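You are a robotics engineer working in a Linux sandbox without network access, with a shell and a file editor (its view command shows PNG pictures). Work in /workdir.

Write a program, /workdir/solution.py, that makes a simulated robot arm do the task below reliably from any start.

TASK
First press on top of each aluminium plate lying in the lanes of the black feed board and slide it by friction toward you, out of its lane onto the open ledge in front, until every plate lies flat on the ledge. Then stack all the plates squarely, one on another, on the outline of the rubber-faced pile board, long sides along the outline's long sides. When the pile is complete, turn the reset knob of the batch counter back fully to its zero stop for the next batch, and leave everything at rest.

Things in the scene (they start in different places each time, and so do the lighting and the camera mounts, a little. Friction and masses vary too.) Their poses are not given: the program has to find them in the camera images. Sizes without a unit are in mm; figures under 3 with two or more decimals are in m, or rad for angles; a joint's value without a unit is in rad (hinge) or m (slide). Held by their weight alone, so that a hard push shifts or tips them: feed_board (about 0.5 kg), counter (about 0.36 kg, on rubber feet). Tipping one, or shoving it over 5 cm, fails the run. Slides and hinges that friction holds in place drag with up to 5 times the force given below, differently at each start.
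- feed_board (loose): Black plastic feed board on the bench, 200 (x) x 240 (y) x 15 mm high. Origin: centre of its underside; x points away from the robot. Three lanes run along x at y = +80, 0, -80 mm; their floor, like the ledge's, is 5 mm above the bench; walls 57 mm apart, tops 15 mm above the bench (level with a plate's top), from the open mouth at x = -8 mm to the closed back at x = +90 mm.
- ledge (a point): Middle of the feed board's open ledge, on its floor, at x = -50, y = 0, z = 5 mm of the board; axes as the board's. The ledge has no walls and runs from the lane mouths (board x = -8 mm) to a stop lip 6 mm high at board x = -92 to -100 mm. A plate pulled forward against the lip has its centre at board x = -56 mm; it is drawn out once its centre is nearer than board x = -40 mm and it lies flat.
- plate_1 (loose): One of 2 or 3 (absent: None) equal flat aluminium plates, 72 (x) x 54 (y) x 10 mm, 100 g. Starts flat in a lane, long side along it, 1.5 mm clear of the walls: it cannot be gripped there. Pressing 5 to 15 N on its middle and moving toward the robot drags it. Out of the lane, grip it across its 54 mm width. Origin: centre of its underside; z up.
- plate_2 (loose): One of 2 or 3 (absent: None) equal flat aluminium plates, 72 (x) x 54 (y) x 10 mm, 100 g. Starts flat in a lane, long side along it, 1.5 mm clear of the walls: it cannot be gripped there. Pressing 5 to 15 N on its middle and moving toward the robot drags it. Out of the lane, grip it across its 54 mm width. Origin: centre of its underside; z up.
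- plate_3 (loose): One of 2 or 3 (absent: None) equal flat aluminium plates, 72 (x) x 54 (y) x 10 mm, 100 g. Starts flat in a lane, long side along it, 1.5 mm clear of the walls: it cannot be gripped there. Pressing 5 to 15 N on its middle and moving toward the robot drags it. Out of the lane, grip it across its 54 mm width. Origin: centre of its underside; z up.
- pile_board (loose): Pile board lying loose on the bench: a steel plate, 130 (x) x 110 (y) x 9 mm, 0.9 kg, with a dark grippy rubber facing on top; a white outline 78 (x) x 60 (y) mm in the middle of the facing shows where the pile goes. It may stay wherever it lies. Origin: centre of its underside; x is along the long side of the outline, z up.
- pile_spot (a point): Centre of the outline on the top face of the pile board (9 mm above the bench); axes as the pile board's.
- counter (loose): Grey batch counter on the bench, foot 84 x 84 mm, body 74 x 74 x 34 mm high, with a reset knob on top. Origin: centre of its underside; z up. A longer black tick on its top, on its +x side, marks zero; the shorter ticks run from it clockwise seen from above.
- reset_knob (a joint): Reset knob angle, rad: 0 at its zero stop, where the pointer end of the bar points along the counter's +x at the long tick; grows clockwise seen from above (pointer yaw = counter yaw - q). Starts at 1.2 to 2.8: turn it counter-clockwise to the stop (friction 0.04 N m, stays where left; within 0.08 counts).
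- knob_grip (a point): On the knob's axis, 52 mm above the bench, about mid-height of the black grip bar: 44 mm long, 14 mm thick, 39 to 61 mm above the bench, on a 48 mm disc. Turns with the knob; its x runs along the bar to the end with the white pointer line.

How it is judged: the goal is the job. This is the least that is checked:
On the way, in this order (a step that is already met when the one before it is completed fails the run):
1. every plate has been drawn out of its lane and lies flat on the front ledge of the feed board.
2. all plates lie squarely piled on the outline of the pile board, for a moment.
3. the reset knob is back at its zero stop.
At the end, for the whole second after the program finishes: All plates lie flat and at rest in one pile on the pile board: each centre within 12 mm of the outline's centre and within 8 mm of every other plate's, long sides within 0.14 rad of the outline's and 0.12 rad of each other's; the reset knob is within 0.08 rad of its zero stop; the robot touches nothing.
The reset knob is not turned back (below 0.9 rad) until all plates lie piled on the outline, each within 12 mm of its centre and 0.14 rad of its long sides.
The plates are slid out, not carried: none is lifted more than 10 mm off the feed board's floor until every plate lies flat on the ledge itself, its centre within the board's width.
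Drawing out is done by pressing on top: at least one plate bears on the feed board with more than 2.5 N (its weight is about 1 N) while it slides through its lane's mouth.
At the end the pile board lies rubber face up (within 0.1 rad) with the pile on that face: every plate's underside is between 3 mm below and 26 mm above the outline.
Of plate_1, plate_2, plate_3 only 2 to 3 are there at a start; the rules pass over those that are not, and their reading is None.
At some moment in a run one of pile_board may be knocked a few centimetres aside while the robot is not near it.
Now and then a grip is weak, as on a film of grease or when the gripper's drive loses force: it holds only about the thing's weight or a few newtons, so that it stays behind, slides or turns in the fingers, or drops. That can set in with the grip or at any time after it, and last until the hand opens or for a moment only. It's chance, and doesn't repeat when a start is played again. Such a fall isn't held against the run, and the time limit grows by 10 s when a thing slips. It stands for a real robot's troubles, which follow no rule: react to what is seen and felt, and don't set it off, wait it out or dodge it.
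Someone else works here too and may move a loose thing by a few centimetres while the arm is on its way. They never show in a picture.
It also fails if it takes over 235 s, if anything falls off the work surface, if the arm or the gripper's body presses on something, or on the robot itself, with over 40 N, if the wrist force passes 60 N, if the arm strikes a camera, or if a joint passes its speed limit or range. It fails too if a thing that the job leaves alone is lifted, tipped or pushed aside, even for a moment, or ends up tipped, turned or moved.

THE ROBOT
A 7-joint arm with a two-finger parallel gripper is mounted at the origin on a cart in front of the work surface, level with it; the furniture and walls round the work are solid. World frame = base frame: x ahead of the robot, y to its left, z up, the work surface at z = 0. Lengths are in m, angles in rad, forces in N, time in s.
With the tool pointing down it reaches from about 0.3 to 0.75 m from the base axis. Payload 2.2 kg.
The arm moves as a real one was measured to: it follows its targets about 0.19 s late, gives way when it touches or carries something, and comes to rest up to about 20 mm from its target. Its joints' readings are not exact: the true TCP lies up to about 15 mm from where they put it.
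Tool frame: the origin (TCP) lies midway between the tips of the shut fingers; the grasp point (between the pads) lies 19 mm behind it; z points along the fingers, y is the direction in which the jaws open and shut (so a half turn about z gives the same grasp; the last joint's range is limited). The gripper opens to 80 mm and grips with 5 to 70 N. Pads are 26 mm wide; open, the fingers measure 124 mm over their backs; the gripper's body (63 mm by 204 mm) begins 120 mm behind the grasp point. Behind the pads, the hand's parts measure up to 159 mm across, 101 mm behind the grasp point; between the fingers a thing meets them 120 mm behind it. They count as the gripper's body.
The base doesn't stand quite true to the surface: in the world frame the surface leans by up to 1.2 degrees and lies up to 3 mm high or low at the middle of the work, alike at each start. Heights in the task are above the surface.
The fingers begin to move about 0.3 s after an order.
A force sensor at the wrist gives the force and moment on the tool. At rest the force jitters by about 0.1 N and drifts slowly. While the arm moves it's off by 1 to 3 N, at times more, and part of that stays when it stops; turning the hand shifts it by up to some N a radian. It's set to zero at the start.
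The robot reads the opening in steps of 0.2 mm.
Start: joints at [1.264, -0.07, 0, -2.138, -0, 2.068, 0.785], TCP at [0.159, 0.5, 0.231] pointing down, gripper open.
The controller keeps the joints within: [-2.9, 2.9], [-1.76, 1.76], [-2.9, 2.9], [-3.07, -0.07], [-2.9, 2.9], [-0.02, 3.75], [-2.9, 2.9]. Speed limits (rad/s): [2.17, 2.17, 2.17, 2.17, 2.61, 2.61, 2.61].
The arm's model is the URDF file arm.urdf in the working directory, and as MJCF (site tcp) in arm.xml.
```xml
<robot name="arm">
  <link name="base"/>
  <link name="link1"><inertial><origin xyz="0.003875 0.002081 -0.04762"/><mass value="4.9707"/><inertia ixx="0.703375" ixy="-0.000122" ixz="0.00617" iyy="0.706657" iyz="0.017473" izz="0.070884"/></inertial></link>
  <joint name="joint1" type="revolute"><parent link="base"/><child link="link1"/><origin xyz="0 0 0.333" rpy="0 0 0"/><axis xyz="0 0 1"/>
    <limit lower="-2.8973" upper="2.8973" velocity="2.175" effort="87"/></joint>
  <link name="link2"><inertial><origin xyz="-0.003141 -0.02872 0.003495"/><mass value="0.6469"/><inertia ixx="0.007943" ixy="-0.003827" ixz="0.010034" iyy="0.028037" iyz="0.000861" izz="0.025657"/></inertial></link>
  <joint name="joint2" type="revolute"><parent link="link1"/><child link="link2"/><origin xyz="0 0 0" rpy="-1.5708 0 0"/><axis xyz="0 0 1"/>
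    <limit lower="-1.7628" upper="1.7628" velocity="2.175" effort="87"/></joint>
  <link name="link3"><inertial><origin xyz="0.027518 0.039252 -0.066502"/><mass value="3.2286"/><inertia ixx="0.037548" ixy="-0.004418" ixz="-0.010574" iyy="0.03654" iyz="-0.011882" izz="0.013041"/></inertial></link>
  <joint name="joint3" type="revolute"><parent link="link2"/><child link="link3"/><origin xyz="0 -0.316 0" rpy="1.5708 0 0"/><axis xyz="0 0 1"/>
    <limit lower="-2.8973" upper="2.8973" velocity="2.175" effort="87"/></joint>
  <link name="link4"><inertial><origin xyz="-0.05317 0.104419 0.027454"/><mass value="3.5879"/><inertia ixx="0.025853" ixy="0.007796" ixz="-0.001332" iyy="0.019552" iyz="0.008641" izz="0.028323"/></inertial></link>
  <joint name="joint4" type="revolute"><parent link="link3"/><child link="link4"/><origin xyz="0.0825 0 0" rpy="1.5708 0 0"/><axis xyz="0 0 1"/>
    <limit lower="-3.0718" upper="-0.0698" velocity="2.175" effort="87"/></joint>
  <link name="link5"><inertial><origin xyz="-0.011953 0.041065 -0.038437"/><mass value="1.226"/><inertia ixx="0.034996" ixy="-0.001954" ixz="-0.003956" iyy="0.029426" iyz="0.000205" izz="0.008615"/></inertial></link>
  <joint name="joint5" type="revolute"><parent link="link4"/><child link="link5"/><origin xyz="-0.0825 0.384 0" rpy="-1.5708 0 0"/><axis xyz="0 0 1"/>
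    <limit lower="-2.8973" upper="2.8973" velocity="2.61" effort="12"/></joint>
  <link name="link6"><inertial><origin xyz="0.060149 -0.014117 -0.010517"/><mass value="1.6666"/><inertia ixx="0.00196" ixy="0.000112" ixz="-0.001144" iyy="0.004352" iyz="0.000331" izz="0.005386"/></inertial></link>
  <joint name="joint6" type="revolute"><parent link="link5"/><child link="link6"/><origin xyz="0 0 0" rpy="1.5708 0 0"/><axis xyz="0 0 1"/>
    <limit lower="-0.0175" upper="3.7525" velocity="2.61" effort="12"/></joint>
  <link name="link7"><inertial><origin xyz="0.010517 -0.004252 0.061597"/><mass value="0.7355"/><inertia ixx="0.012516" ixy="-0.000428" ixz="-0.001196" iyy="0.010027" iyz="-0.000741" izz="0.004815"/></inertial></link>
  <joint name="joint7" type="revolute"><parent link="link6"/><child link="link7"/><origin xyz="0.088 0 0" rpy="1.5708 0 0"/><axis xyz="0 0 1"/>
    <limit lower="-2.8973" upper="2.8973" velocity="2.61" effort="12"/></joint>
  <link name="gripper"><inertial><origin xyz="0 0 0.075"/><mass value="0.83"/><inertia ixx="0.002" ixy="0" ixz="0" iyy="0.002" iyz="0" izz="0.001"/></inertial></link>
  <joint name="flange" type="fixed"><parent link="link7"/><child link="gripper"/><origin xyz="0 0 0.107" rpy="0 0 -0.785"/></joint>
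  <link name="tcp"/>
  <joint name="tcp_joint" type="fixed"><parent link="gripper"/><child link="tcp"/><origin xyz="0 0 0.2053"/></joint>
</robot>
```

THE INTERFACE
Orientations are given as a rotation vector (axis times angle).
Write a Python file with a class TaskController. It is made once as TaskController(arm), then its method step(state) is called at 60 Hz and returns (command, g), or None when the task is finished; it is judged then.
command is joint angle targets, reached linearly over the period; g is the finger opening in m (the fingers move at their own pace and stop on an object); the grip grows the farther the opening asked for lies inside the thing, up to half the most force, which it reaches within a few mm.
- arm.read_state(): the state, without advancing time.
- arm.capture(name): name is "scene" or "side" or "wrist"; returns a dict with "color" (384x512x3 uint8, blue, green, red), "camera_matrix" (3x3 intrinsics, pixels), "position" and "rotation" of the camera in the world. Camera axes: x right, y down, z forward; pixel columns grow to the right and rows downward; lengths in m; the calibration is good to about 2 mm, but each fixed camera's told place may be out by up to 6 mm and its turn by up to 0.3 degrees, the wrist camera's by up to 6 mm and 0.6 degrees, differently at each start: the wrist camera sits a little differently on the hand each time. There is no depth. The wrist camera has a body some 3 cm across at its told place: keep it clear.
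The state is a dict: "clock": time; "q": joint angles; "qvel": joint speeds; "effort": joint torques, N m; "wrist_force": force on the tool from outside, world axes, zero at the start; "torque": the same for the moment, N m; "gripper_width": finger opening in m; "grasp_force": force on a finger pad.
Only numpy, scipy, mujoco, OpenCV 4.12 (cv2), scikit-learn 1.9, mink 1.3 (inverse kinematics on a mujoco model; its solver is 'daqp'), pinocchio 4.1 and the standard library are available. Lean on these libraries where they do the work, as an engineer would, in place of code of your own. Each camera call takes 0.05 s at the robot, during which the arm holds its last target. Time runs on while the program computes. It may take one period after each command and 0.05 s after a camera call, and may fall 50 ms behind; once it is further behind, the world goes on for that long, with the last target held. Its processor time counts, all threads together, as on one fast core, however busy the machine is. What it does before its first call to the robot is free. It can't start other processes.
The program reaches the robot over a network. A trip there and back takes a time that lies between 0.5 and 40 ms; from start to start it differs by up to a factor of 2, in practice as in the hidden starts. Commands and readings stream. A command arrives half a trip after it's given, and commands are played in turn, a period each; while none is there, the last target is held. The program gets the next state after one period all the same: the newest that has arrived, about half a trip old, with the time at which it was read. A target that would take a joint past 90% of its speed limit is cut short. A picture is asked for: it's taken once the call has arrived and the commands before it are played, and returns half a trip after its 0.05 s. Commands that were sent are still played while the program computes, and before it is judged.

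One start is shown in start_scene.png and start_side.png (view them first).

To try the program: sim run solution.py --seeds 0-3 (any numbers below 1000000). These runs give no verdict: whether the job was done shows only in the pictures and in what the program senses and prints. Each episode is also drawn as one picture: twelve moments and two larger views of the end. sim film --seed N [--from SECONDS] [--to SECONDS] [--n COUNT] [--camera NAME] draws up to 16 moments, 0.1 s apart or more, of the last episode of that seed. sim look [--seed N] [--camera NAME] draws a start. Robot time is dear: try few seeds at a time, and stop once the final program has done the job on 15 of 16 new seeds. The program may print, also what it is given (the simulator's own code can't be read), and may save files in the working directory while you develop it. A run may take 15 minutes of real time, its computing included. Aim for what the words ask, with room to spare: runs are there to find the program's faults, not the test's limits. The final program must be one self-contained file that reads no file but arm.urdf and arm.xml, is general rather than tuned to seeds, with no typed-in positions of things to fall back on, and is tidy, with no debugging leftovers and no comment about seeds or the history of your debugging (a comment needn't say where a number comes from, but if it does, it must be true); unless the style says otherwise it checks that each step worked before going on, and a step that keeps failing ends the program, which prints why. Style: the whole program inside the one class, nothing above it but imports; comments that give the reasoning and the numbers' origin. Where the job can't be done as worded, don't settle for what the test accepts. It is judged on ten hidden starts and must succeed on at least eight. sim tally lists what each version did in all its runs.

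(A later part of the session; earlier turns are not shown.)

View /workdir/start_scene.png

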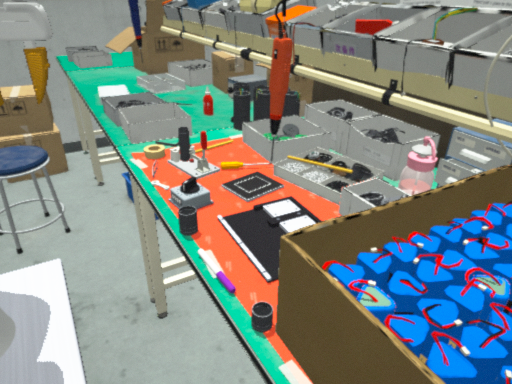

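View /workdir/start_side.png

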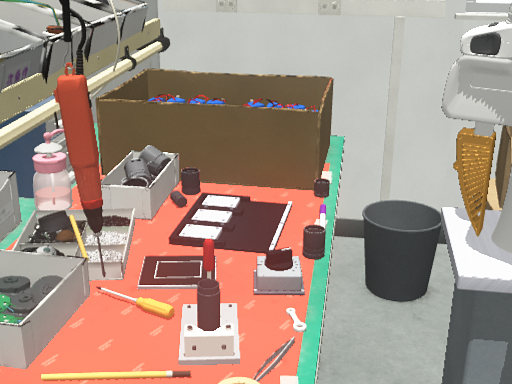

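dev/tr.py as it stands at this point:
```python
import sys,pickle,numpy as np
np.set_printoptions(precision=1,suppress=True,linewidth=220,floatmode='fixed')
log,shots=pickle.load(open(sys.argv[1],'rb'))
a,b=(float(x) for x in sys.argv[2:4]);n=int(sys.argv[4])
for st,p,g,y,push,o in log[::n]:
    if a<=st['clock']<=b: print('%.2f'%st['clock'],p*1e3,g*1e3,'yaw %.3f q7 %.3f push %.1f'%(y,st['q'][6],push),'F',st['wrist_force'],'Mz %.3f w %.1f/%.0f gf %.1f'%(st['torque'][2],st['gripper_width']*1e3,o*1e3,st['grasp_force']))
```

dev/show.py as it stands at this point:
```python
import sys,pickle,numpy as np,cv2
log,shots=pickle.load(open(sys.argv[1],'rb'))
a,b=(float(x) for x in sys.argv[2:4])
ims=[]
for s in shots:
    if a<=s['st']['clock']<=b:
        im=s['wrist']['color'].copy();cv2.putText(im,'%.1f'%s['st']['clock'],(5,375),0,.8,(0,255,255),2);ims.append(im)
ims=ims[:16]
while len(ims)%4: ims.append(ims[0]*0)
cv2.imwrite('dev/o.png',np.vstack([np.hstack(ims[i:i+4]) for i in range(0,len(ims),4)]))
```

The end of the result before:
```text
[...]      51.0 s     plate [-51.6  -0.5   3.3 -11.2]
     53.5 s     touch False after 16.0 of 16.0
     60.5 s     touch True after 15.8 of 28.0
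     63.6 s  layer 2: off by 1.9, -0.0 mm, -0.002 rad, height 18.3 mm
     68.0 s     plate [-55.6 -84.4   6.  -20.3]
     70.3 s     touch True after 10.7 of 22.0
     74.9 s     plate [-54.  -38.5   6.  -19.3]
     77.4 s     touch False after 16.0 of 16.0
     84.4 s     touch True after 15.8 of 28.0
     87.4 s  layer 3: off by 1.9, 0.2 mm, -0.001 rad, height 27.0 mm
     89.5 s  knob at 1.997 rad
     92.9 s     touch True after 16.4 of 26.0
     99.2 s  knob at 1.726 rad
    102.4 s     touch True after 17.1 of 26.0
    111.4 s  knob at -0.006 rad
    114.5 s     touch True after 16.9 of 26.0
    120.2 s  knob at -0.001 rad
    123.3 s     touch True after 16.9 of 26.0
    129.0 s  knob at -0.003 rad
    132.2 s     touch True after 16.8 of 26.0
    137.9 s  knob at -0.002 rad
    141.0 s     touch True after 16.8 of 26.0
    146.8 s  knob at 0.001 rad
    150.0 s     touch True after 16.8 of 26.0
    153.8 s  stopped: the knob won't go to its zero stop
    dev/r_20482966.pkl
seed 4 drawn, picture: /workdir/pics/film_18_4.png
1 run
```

```bash
cd /workdir; python dev/tr.py dev/r_20482966.pkl 102 110.5 6; echo;python dev/tr.py dev/r_20482966.pkl 38.5 47 8;  python dev/show.py dev/r_20482966.pkl 35 121
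```

View /workdir/dev/o.png

```text
102.06 [455.6 253.2  34.2] [455.3 253.3  31.2] yaw -0.121 q7 1.413 push 0.0 F [-0.6  2.7  5.7] Mz -0.053 w 63.9/64 gf 2.5
102.16 [455.6 253.2  34.2] [455.3 253.3  32.2] yaw -0.121 q7 1.414 push 0.0 F [-0.9  2.9  5.3] Mz -0.053 w 63.9/64 gf 2.8
102.26 [455.7 253.3  34.4] [455.3 253.3  33.8] yaw -0.121 q7 1.414 push 0.0 F [-0.4  3.1  4.0] Mz -0.063 w 64.1/64 gf 1.8
102.36 [455.8 253.3  34.6] [455.3 253.3  34.2] yaw -0.121 q7 1.414 push 0.0 F [-0.4  3.0  2.4] Mz -0.060 w 64.1/64 gf 1.1
102.46 [455.6 253.3  34.5] [455.3 253.3  35.4] yaw -0.121 q7 1.414 push 0.0 F [0.1 3.4 2.3] Mz -0.039 w 63.9/64 gf 1.1
102.56 [455.8 253.3  34.8] [455.3 253.3  39.0] yaw -0.121 q7 1.414 push 0.0 F [0.1 3.1 0.7] Mz -0.058 w 63.9/64 gf 0.5
102.66 [456.2 253.6  36.8] [455.3 253.3  42.3] yaw -0.121 q7 1.414 push 0.0 F [ 0.6  3.6 -0.0] Mz -0.035 w 63.9/64 gf 0.0
102.76 [456.2 253.6  39.3] [455.3 253.3  43.2] yaw -0.121 q7 1.414 push 0.0 F [ 0.3  3.7 -0.0] Mz -0.033 w 63.9/64 gf 0.0
102.86 [455.9 253.4  40.2] [455.3 253.3  43.2] yaw -0.121 q7 1.414 push 0.0 F [ 0.4  3.4 -0.2] Mz -0.030 w 63.9/0 gf 0.0
102.96 [455.8 253.4  40.2] [455.3 253.3  43.2] yaw -0.121 q7 1.414 push 0.0 F [ 0.3  3.2 -0.2] Mz -0.039 w 63.9/0 gf 0.0
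103.06 [455.9 253.5  40.4] [455.3 253.3  43.2] yaw -0.121 q7 1.414 push 0.0 F [ 0.5  3.4 -0.1] Mz -0.030 w 63.9/0 gf 0.0
103.16 [456.0 253.5  40.5] [455.3 253.3  43.2] yaw -0.121 q7 1.414 push 0.0 F [0.3 3.4 0.0] Mz -0.037 w 61.8/0 gf 0.0
103.26 [456.0 253.5  40.6] [455.3 253.3  43.2] yaw -0.121 q7 1.414 push 0.0 F [0.4 3.3 0.1] Mz -0.034 w 53.2/0 gf 0.1
103.36 [455.6 252.3  40.4] [455.3 253.3  43.2] yaw -0.121 q7 1.413 push 0.0 F [0.0 1.3 1.9] Mz -0.006 w 43.5/0 gf 4.5
103.46 [455.7 252.1  40.5] [455.3 253.3  43.2] yaw -0.121 q7 1.413 push 0.0 F [ 0.7  2.9 -0.4] Mz -0.046 w 41.5/0 gf 35.4
103.56 [455.7 252.1  40.5] [455.3 253.3  43.2] yaw -0.121 q7 1.413 push 1.0 F [ 0.5  2.8 -0.7] Mz -0.040 w 41.5/0 gf 35.4
103.66 [455.7 252.1  40.5] [455.3 253.3  43.2] yaw -0.121 q7 1.413 push 3.0 F [ 0.7  3.1 -0.6] Mz -0.051 w 41.5/0 gf 35.4
103.76 [455.7 252.0  40.4] [455.3 253.3  43.2] yaw -0.121 q7 1.413 push 5.0 F [1.1 3.4 0.7] Mz -0.048 w 41.5/0 gf 35.4
103.86 [455.6 252.0  40.3] [455.3 253.3  43.2] yaw -0.121 q7 1.413 push 6.3 F [1.2 3.3 2.9] Mz -0.051 w 41.5/0 gf 35.5
103.96 [455.6 252.0  40.3] [455.3 253.3  43.2] yaw -0.120 q7 1.413 push 7.1 F [1.1 3.2 4.6] Mz -0.060 w 41.5/0 gf 35.5
104.06 [455.5 252.0  40.3] [455.3 253.3  43.2] yaw -0.114 q7 1.413 push 7.7 F [0.9 3.3 5.6] Mz -0.067 w 41.5/0 gf 35.5
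104.16 [455.5 252.0  40.2] [455.3 253.3  43.2] yaw -0.091 q7 1.411 push 8.2 F [0.9 3.1 6.6] Mz -0.170 w 41.5/0 gf 35.5
104.26 [455.5 251.9  40.2] [455.3 253.3  43.2] yaw -0.047 q7 1.395 push 8.6 F [0.9 3.3 6.8] Mz -0.176 w 41.5/0 gf 35.5
104.36 [455.5 251.9  40.2] [455.3 253.3  43.2] yaw 0.022 q7 1.358 push 8.8 F [1.0 2.6 8.1] Mz -0.179 w 41.5/0 gf 35.6
104.46 [455.5 251.9  40.2] [455.3 253.3  43.2] yaw 0.115 q7 1.296 push 9.0 F [0.8 2.7 8.0] Mz -0.182 w 41.5/0 gf 35.6
104.56 [455.5 251.9  40.2] [455.3 253.3  43.2] yaw 0.230 q7 1.209 push 9.2 F [1.5 2.0 7.9] Mz -0.173 w 41.5/0 gf 35.6
104.66 [455.5 251.9  40.2] [455.3 253.3  43.2] yaw 0.362 q7 1.099 push 9.3 F [0.9 1.4 8.1] Mz -0.171 w 41.5/0 gf 35.6
104.76 [455.5 251.9  40.2] [455.3 253.3  43.2] yaw 0.506 q7 0.971 push 9.4 F [0.1 2.4 8.4] Mz -0.165 w 41.5/0 gf 35.6
104.86 [455.5 251.8  40.2] [455.3 253.3  43.2] yaw 0.655 q7 0.828 push 9.5 F [0.7 2.3 9.2] Mz -0.154 w 41.5/0 gf 35.7
104.96 [455.5 251.8  40.2] [455.3 253.3  43.2] yaw 0.802 q7 0.679 push 9.4 F [ 0.9 -0.1  9.4] Mz -0.150 w 41.5/0 gf 35.8
105.06 [455.6 251.7  40.3] [455.3 253.3  43.2] yaw 0.941 q7 0.530 push 9.5 F [-0.5  0.6  7.7] Mz -0.133 w 41.5/0 gf 35.9
105.16 [455.6 251.8  40.2] [455.3 253.3  43.2] yaw 1.065 q7 0.387 push 9.6 F [-0.1  0.8  9.8] Mz -0.126 w 41.5/0 gf 36.0
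105.26 [455.2 251.6  40.2] [455.3 253.3  43.2] yaw 1.170 q7 0.258 push 9.5 F [-0.3 -0.6  8.2] Mz -0.103 w 41.5/0 gf 36.1
105.36 [455.0 251.5  40.1] [455.3 253.3  43.2] yaw 1.251 q7 0.148 push 9.6 F [-0.7 -0.4  8.5] Mz -0.114 w 41.5/0 gf 36.2
105.46 [455.0 251.5  40.2] [455.3 253.3  43.2] yaw 1.307 q7 0.060 push 9.6 F [-0.6 -0.3  9.0] Mz -0.107 w 41.5/0 gf 36.2
105.56 [455.0 251.5  40.2] [455.3 253.3  43.2] yaw 1.340 q7 -0.003 push 9.7 F [-0.5 -0.2  9.2] Mz -0.107 w 41.5/0 gf 36.3
105.66 [455.0 251.5  40.2] [455.3 253.3  43.2] yaw 1.354 q7 -0.041 push 9.6 F [ 0.0 -0.8  9.2] Mz -0.110 w 41.5/0 gf 36.3
105.76 [455.0 251.5  40.2] [455.3 253.3  43.2] yaw 1.356 q7 -0.059 push 9.6 F [-0.1 -0.9  9.2] Mz -0.105 w 41.5/0 gf 36.3
105.86 [455.0 251.5  40.2] [455.3 253.3  43.2] yaw 1.376 q7 -0.062 push 9.6 F [-0.3 -0.8  9.1] Mz -0.114 w 41.5/0 gf 36.3
105.96 [455.0 251.5  40.2] [455.3 253.3  43.2] yaw 1.396 q7 -0.075 push 9.6 F [-0.0 -1.5  9.0] Mz -0.115 w 41.5/0 gf 36.3
106.06 [455.0 251.5  40.2] [455.3 253.3  43.2] yaw 1.416 q7 -0.096 push 9.6 F [ 0.1 -1.2  9.4] Mz -0.118 w 41.5/0 gf 36.3
106.16 [455.0 251.5  40.2] [455.3 253.3  43.2] yaw 1.436 q7 -0.116 push 9.5 F [-0.4 -1.1  9.3] Mz -0.119 w 41.5/0 gf 36.3
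106.26 [455.0 251.5  40.2] [455.3 253.3  43.2] yaw 1.456 q7 -0.136 push 9.5 F [-0.2 -1.1  8.9] Mz -0.117 w 41.5/0 gf 36.3
106.36 [455.0 251.6  40.2] [455.3 253.3  43.2] yaw 1.476 q7 -0.156 push 9.5 F [-0.4 -1.2  9.4] Mz -0.124 w 41.5/0 gf 36.3
106.46 [455.0 251.6  40.2] [455.3 253.3  43.2] yaw 1.496 q7 -0.177 push 9.5 F [-0.2 -1.0  9.0] Mz -0.111 w 41.5/0 gf 36.3
106.56 [455.0 251.6  40.2] [455.3 253.3  43.2] yaw 1.516 q7 -0.197 push 9.5 F [-0.3 -1.2  8.9] Mz -0.113 w 41.5/0 gf 36.3
106.66 [455.0 251.6  40.2] [455.3 253.3  43.2] yaw 1.536 q7 -0.217 push 9.5 F [-0.2 -1.4  9.1] Mz -0.116 w 41.5/0 gf 36.3
106.76 [455.0 251.6  40.1] [455.3 253.3  43.2] yaw 1.556 q7 -0.237 push 9.5 F [ 0.0 -1.3  9.1] Mz -0.115 w 41.5/0 gf 36.3
106.86 [455.0 251.6  40.1] [455.3 253.3  43.2] yaw 1.576 q7 -0.257 push 9.6 F [ 0.2 -0.9  8.9] Mz -0.116 w 41.5/0 gf 36.3
106.96 [455.0 251.6  40.1] [455.3 253.3  43.2] yaw 1.596 q7 -0.277 push 9.6 F [ 0.3 -1.4  8.8] Mz -0.115 w 41.5/0 gf 36.3
107.06 [455.0 251.6  40.1] [455.3 253.3  43.2] yaw 1.616 q7 -0.297 push 9.6 F [ 0.4 -1.3  9.1] Mz -0.115 w 41.5/0 gf 36.3
107.16 [455.0 251.6  40.1] [455.3 253.3  43.2] yaw 1.636 q7 -0.317 push 9.6 F [ 0.2 -1.5  8.8] Mz -0.115 w 41.5/0 gf 36.3
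107.26 [455.0 251.6  40.1] [455.3 253.3  43.2] yaw 1.656 q7 -0.338 push 9.6 F [ 0.2 -1.2  8.8] Mz -0.118 w 41.5/0 gf 36.3
107.36 [454.9 251.6  40.1] [455.3 253.3  43.2] yaw 1.676 q7 -0.358 push 9.7 F [-0.1 -1.1  9.1] Mz -0.121 w 41.5/0 gf 36.4
107.46 [454.9 251.6  40.1] [455.3 253.3  43.2] yaw 1.696 q7 -0.378 push 9.6 F [ 0.4 -1.5  9.1] Mz -0.115 w 41.5/0 gf 36.4
107.56 [454.9 251.6  40.1] [455.3 253.3  43.2] yaw 1.716 q7 -0.398 push 9.6 F [ 0.2 -1.3  8.8] Mz -0.117 w 41.5/0 gf 36.4
107.66 [454.9 251.5  40.1] [455.3 253.3  43.2] yaw 1.726 q7 -0.417 push 8.3 F [ 0.8 -2.0  9.2] Mz -0.223 w 41.5/0 gf 36.4
107.76 [455.0 251.4  40.1] [455.3 253.3  43.2] yaw 1.726 q7 -0.432 push 4.1 F [ 0.5 -1.7  9.0] Mz -0.196 w 41.5/0 gf 36.4
107.86 [455.2 251.5  40.4] [455.3 253.3  43.2] yaw 1.726 q7 -0.432 push 0.0 F [ 1.1 -2.0  4.9] Mz -0.145 w 41.5/0 gf 36.2
107.96 [455.4 251.5  40.7] [455.3 253.3  43.2] yaw 1.726 q7 -0.433 push 0.0 F [ 1.5 -2.2  1.1] Mz -0.063 w 41.5/64 gf 36.1
108.06 [455.4 251.6  40.8] [455.3 253.3  43.2] yaw 1.726 q7 -0.436 push 0.0 F [ 1.0 -2.2 -0.1] Mz -0.055 w 41.5/64 gf 36.0
108.16 [455.4 251.6  40.8] [455.3 253.3  43.2] yaw 1.726 q7 -0.437 push 0.0 F [ 0.6 -2.1  0.2] Mz -0.053 w 41.5/64 gf 36.0
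108.26 [455.4 251.6  40.8] [455.3 253.3  43.2] yaw 1.726 q7 -0.437 push 0.0 F [-0.6 -1.2  1.4] Mz -0.013 w 43.9/64 gf 2.0
108.36 [455.5 251.6  40.9] [455.3 253.3  43.2] yaw 1.726 q7 -0.438 push 0.0 F [ 0.8 -0.5 -0.0] Mz 0.010 w 52.4/64 gf 0.0
108.46 [455.9 251.8  41.2] [455.3 253.3  43.2] yaw 1.726 q7 -0.438 push 0.0 F [ 1.0 -0.8  0.1] Mz 0.004 w 61.6/64 gf 0.0
108.56 [456.1 251.9  41.4] [455.3 253.3  43.2] yaw 1.726 q7 -0.438 push 0.0 F [ 0.9 -0.8  0.3] Mz -0.003 w 63.7/64 gf 0.0
108.66 [456.2 252.0  41.4] [455.3 253.3  43.2] yaw 1.726 q7 -0.438 push 0.0 F [ 1.1 -0.7 -0.2] Mz 0.007 w 63.9/64 gf 0.0
108.76 [456.2 252.0  41.4] [455.3 253.3  43.6] yaw 1.726 q7 -0.438 push 0.0 F [ 0.9 -1.0 -0.1] Mz 0.006 w 63.9/64 gf 0.0
108.86 [456.3 252.1  41.5] [455.3 253.3  47.7] yaw 1.726 q7 -0.438 push 0.0 F [ 0.9 -1.2 -0.3] Mz -0.001 w 63.9/64 gf 0.0
108.96 [456.5 252.8  43.6] [455.3 253.3  56.9] yaw 1.726 q7 -0.438 push 0.0 F [ 0.8 -0.9 -0.7] Mz 0.007 w 63.9/64 gf 0.0
109.06 [456.5 253.6  51.2] [455.3 253.3  68.5] yaw 1.726 q7 -0.438 push 0.0 F [ 0.8 -0.8 -0.6] Mz 0.003 w 63.9/64 gf 0.0
109.16 [456.7 254.1  62.9] [455.3 253.3  78.3] yaw 1.726 q7 -0.438 push 0.0 F [ 0.2 -1.2  0.1] Mz -0.001 w 63.9/64 gf 0.0
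109.26 [456.7 254.1  74.3] [455.3 253.3  83.4] yaw 1.726 q7 -0.438 push 0.0 F [ 1.7 -1.3 -0.1] Mz 0.001 w 63.9/64 gf 0.0
109.36 [456.4 253.9  81.3] [455.3 253.3  84.1] yaw 1.726 q7 -0.438 push 0.0 F [ 1.4 -0.5  0.6] Mz 0.007 w 63.9/64 gf 0.0
109.46 [456.0 253.7  82.9] [455.1 253.3  84.2] yaw 1.719 q7 -0.438 push 0.0 F [ 1.0 -0.9  0.1] Mz 0.003 w 63.9/64 gf 0.0
109.56 [455.7 253.6  82.9] [454.0 253.3  84.5] yaw 1.689 q7 -0.435 push 0.0 F [ 1.0 -1.0  0.0] Mz 0.014 w 63.9/64 gf 0.0
109.66 [455.3 253.6  83.2] [451.5 253.3  85.3] yaw 1.623 q7 -0.413 push 0.0 F [ 1.2 -0.8 -0.2] Mz 0.024 w 63.9/64 gf 0.0
109.76 [453.5 253.5  83.8] [447.6 253.3  86.5] yaw 1.517 q7 -0.356 push 0.0 F [ 0.9 -0.6 -0.4] Mz 0.031 w 63.9/64 gf 0.0
109.86 [450.1 253.3  84.8] [442.2 253.3  88.2] yaw 1.373 q7 -0.258 push 0.0 F [ 0.2 -0.4 -0.3] Mz 0.031 w 63.9/64 gf 0.0
109.96 [445.2 253.3  86.4] [435.7 253.3  90.2] yaw 1.197 q7 -0.118 push 0.0 F [0.5 0.2 0.6] Mz 0.021 w 63.9/64 gf 0.0
110.06 [439.1 253.3  88.5] [428.4 253.3  92.5] yaw 1.000 q7 0.058 push 0.0 F [1.7 1.4 1.3] Mz 0.020 w 63.9/64 gf 0.0
110.16 [432.0 253.3  90.9] [420.8 253.3  94.9] yaw 0.794 q7 0.258 push 0.0 F [0.5 1.2 0.6] Mz 0.003 w 63.9/64 gf 0.0
110.26 [424.4 253.3  93.4] [413.3 253.3  97.2] yaw 0.593 q7 0.465 push 0.0 F [-0.6  0.7  0.5] Mz -0.000 w 63.9/64 gf 0.0
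110.36 [416.7 253.3  95.9] [406.5 253.3  99.3] yaw 0.409 q7 0.673 push 0.0 F [0.6 1.8 0.3] Mz -0.004 w 63.9/64 gf 0.0
110.46 [409.5 253.3  98.2] [400.7 253.3 101.1] yaw 0.253 q7 0.878 push 0.0 F [ 0.1  1.7 -0.4] Mz -0.036 w 63.9/64 gf 0.0

38.62 [540.1  74.3  26.4] [540.2  74.1  24.7] yaw -0.092 q7 1.015 push 0.0 F [0.2 3.1 0.3] Mz -0.034 w 70.1/70 gf 0.0
38.75 [540.1  74.2  24.8] [540.2  74.1  22.1] yaw -0.092 q7 1.014 push 0.0 F [ 0.1  3.7 -0.1] Mz -0.030 w 70.1/70 gf 0.0
38.88 [540.1  74.2  22.0] [540.2  74.1  19.4] yaw -0.092 q7 1.014 push 0.0 F [-0.1  3.4 -0.6] Mz -0.033 w 70.1/70 gf 0.0
39.02 [540.1  74.1  19.3] [540.2  74.1  16.8] yaw -0.092 q7 1.014 push 0.0 F [ 0.2  3.5 -0.1] Mz -0.032 w 70.1/70 gf 0.0
39.15 [540.1  74.1  16.6] [540.2  74.1  14.1] yaw -0.092 q7 1.014 push 0.0 F [0.5 3.3 0.1] Mz -0.033 w 70.1/70 gf 0.0
39.28 [540.1  74.1  14.0] [540.2  74.1  11.4] yaw -0.092 q7 1.014 push 0.0 F [ 0.1  3.8 -0.3] Mz -0.033 w 70.1/70 gf 0.0
39.42 [540.1  74.1  11.4] [540.2  74.1  10.3] yaw -0.092 q7 1.014 push 0.0 F [0.1 3.2 0.5] Mz -0.038 w 70.1/70 gf 0.0
39.55 [540.3  74.1  10.3] [540.2  74.1  10.3] yaw -0.092 q7 1.014 push 0.0 F [0.4 3.4 0.0] Mz -0.035 w 70.1/44 gf 0.0
39.68 [540.4  74.1  10.4] [540.2  74.1  10.3] yaw -0.092 q7 1.014 push 0.0 F [ 0.3  3.6 -0.1] Mz -0.040 w 70.1/44 gf 0.0
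39.82 [540.4  74.1  10.4] [540.2  74.1  10.3] yaw -0.092 q7 1.014 push 0.0 F [0.4 3.5 0.0] Mz -0.039 w 70.1/44 gf 0.0
39.95 [540.4  74.1  10.4] [540.2  74.1  10.3] yaw -0.092 q7 1.014 push 0.0 F [ 0.3  3.5 -0.0] Mz -0.037 w 66.7/44 gf 0.0
40.08 [540.4  74.0  10.3] [540.2  74.1  10.3] yaw -0.092 q7 1.013 push 0.0 F [0.6 3.5 0.1] Mz -0.017 w 54.3/44 gf 0.0
40.22 [540.4  74.0  10.3] [540.2  74.1  10.3] yaw -0.092 q7 1.013 push 0.0 F [0.2 3.6 0.1] Mz -0.038 w 51.5/44 gf 35.0
40.35 [540.4  74.0  10.3] [540.2  74.1  11.5] yaw -0.092 q7 1.013 push 0.0 F [ 0.3  3.6 -0.1] Mz -0.041 w 51.5/44 gf 35.0
40.48 [540.5  74.0  10.7] [540.2  74.1  21.7] yaw -0.092 q7 1.013 push 0.0 F [ 0.3  3.3 -2.1] Mz -0.039 w 51.5/44 gf 35.0
40.62 [540.8  74.0  18.4] [540.2  74.1  41.9] yaw -0.092 q7 1.013 push 0.0 F [ 0.6  3.5 -2.9] Mz -0.037 w 51.5/44 gf 35.0
40.75 [540.8  74.0  37.7] [540.2  74.1  64.6] yaw -0.092 q7 1.013 push 0.0 F [ 0.5  3.8 -2.6] Mz -0.032 w 51.5/44 gf 35.0
40.88 [541.6  74.1  61.3] [540.2  74.1  80.3] yaw -0.092 q7 1.013 push 0.0 F [ 0.3  3.6 -0.9] Mz -0.035 w 51.5/44 gf 35.0
41.02 [541.6  74.2  77.7] [540.2  74.1  85.1] yaw -0.092 q7 1.013 push 0.0 F [0.1 3.7 0.2] Mz -0.036 w 51.5/44 gf 35.0
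41.15 [540.9  74.0  82.2] [540.8  75.0  85.2] yaw -0.090 q7 1.013 push 0.0 F [ 0.1  3.5 -1.0] Mz -0.034 w 51.5/44 gf 35.0
41.28 [540.8  74.4  82.3] [546.3  83.6  85.2] yaw -0.071 q7 1.013 push 0.0 F [ 0.3  2.4 -1.7] Mz -0.047 w 51.5/44 gf 35.0
41.42 [545.2  82.6  83.6] [559.2 104.0  85.2] yaw -0.027 q7 1.006 push 0.0 F [-0.6  2.1 -1.1] Mz -0.042 w 51.5/44 gf 35.0
41.55 [558.3 103.5  84.6] [578.1 133.9  85.2] yaw 0.038 q7 0.993 push 0.0 F [-0.7  2.2 -0.8] Mz -0.041 w 51.5/44 gf 35.0
41.68 [578.0 133.7  85.0] [599.3 167.4  85.2] yaw 0.111 q7 0.971 push 0.0 F [-1.4  3.8 -1.2] Mz -0.033 w 51.5/44 gf 35.0
41.82 [600.1 167.1  85.1] [618.3 197.3  85.2] yaw 0.176 q7 0.942 push 0.0 F [-0.4  4.8 -1.2] Mz -0.020 w 51.5/44 gf 35.0
41.95 [619.4 196.9  84.7] [631.2 217.7  85.2] yaw 0.220 q7 0.914 push 0.0 F [ 0.8  3.9 -0.6] Mz -0.015 w 51.5/44 gf 35.0
42.08 [632.0 217.4  84.0] [636.7 226.4  85.2] yaw 0.239 q7 0.894 push 0.0 F [ 0.6  3.5 -2.1] Mz -0.010 w 51.5/44 gf 35.0
42.22 [636.9 226.1  83.4] [637.3 227.3  85.2] yaw 0.241 q7 0.886 push 0.0 F [ 0.3  3.4 -1.3] Mz -0.016 w 51.5/44 gf 35.0
42.35 [636.9 226.8  83.0] [637.3 227.3  85.2] yaw 0.241 q7 0.886 push 0.0 F [-0.1  2.5 -1.0] Mz -0.030 w 51.5/44 gf 35.0
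42.48 [636.8 226.8  83.0] [637.3 227.3  85.2] yaw 0.241 q7 0.886 push 0.0 F [-0.1  2.6 -1.1] Mz -0.021 w 51.5/44 gf 35.0
42.62 [636.7 226.8  83.0] [637.3 227.3  85.2] yaw 0.241 q7 0.886 push 0.0 F [-0.2  2.6 -1.2] Mz -0.027 w 51.5/44 gf 35.0
43.17 [637.1 226.9  83.7] [637.6 227.3  83.3] yaw 0.241 q7 0.886 push 0.0 F [ 0.0  2.5 -1.3] Mz -0.023 w 51.5/44 gf 35.0
43.31 [636.8 226.8  82.7] [639.5 227.2  72.1] yaw 0.240 q7 0.886 push 0.0 F [-0.3  2.2 -0.0] Mz -0.022 w 51.5/44 gf 35.0
43.44 [637.7 227.1  72.1] [642.6 227.0  53.6] yaw 0.239 q7 0.886 push 0.0 F [-0.4  2.4  0.3] Mz -0.023 w 51.5/44 gf 35.0
43.58 [640.5 227.3  52.8] [645.4 226.9  36.9] yaw 0.238 q7 0.886 push 0.0 F [ 0.5  2.2 -1.2] Mz -0.019 w 51.5/44 gf 35.0
43.71 [643.5 226.8  35.5] [646.6 226.8  29.7] yaw 0.238 q7 0.886 push 0.0 F [ 0.5  2.8 -2.5] Mz -0.020 w 51.5/44 gf 35.0
43.84 [645.2 226.6  28.6] [646.7 226.8  29.3] yaw 0.238 q7 0.886 push 0.0 F [ 0.3  2.5 -2.2] Mz -0.021 w 51.5/44 gf 35.0
43.98 [646.1 226.8  29.1] [646.7 226.8  29.3] yaw 0.238 q7 0.886 push 0.0 F [ 0.1  2.6 -1.3] Mz -0.024 w 51.5/44 gf 35.0
44.11 [646.4 226.9  29.4] [646.7 226.8  29.3] yaw 0.238 q7 0.886 push 0.0 F [ 0.1  2.7 -1.3] Mz -0.014 w 51.5/44 gf 35.0
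44.24 [646.5 227.0  29.4] [646.7 226.8  29.3] yaw 0.238 q7 0.885 push 0.0 F [-0.1  2.8 -1.3] Mz -0.022 w 51.5/44 gf 35.0
44.38 [646.5 227.0  29.4] [646.7 226.8  29.1] yaw 0.238 q7 0.885 push 0.0 F [-0.1  2.7 -1.3] Mz -0.025 w 51.5/44 gf 35.0
44.51 [646.6 227.0  29.4] [646.7 226.8  27.4] yaw 0.238 q7 0.885 push 0.0 F [-0.1  2.6 -1.2] Mz -0.019 w 51.5/44 gf 35.0
44.64 [646.7 227.0  28.4] [646.7 226.8  24.8] yaw 0.238 q7 0.885 push 0.0 F [-0.1  2.6 -1.2] Mz -0.025 w 51.5/44 gf 35.0
44.77 [646.8 227.0  25.5] [646.7 226.8  22.1] yaw 0.238 q7 0.885 push 0.0 F [-0.2  2.6 -1.2] Mz -0.022 w 51.5/44 gf 35.0
44.91 [646.8 226.9  22.3] [646.7 226.8  19.4] yaw 0.238 q7 0.885 push 0.0 F [-0.2  2.8 -1.2] Mz -0.029 w 51.5/44 gf 35.0
45.04 [646.8 226.9  19.2] [646.7 226.8  16.8] yaw 0.238 q7 0.885 push 0.0 F [-0.4  2.8 -1.2] Mz -0.014 w 51.5/44 gf 35.0
45.17 [646.9 226.9  16.5] [646.7 226.8  14.1] yaw 0.238 q7 0.885 push 0.0 F [-0.1  2.8 -1.4] Mz -0.023 w 51.5/44 gf 35.0
45.31 [646.9 226.9  13.9] [646.7 226.8  11.4] yaw 0.238 q7 0.884 push 0.0 F [-0.1  2.7 -0.9] Mz -0.023 w 51.5/44 gf 35.0
45.44 [647.1 227.0  13.5] [646.7 226.8  11.3] yaw 0.238 q7 0.884 push 0.0 F [-1.3  2.9  3.0] Mz -0.058 w 51.5/44 gf 35.0
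45.58 [647.3 227.0  13.7] [646.7 226.8  13.1] yaw 0.238 q7 0.884 push 0.0 F [-0.6  2.4 -0.2] Mz -0.030 w 51.5/44 gf 35.0
45.71 [647.3 227.0  13.7] [646.7 226.8  13.5] yaw 0.238 q7 0.884 push 0.0 F [-0.2  2.8 -0.2] Mz -0.025 w 51.5/70 gf 35.0
45.84 [647.3 227.0  13.7] [646.7 226.8  13.5] yaw 0.238 q7 0.884 push 0.0 F [-0.0  2.7 -0.2] Mz -0.024 w 51.5/70 gf 35.0
45.98 [647.3 227.0  13.7] [646.7 226.8  13.5] yaw 0.238 q7 0.884 push 0.0 F [-0.1  2.8 -0.2] Mz -0.022 w 51.5/70 gf 35.0
46.11 [647.3 227.0  13.7] [646.7 226.8  13.5] yaw 0.238 q7 0.884 push 0.0 F [-0.1  2.6  0.2] Mz -0.020 w 57.7/70 gf 0.0
46.24 [647.3 227.0  13.7] [646.7 226.8  13.5] yaw 0.238 q7 0.884 push 0.0 F [-0.4  2.7  0.1] Mz -0.028 w 68.4/70 gf 0.0
46.38 [647.3 227.0  13.7] [646.7 226.8  13.5] yaw 0.238 q7 0.884 push 0.0 F [-0.2  2.7  0.1] Mz -0.022 w 69.9/70 gf 0.0
46.51 [647.3 227.0  13.7] [646.7 226.8  13.5] yaw 0.238 q7 0.884 push 0.0 F [-0.3  2.7 -0.1] Mz -0.024 w 70.1/70 gf 0.0
46.64 [647.3 227.0  13.7] [646.7 226.8  17.6] yaw 0.238 q7 0.884 push 0.0 F [-0.3  2.7 -0.2] Mz -0.024 w 70.1/70 gf 0.0
46.77 [648.1 227.3  17.1] [646.7 226.8  28.1] yaw 0.238 q7 0.884 push 0.0 F [-0.1  3.1 -0.8] Mz -0.025 w 70.1/70 gf 0.0
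46.91 [648.3 227.4  27.0] [646.7 226.8  36.8] yaw 0.238 q7 0.884 push 0.0 F [-0.2  3.3 -0.4] Mz -0.020 w 70.1/70 gf 0.0
```

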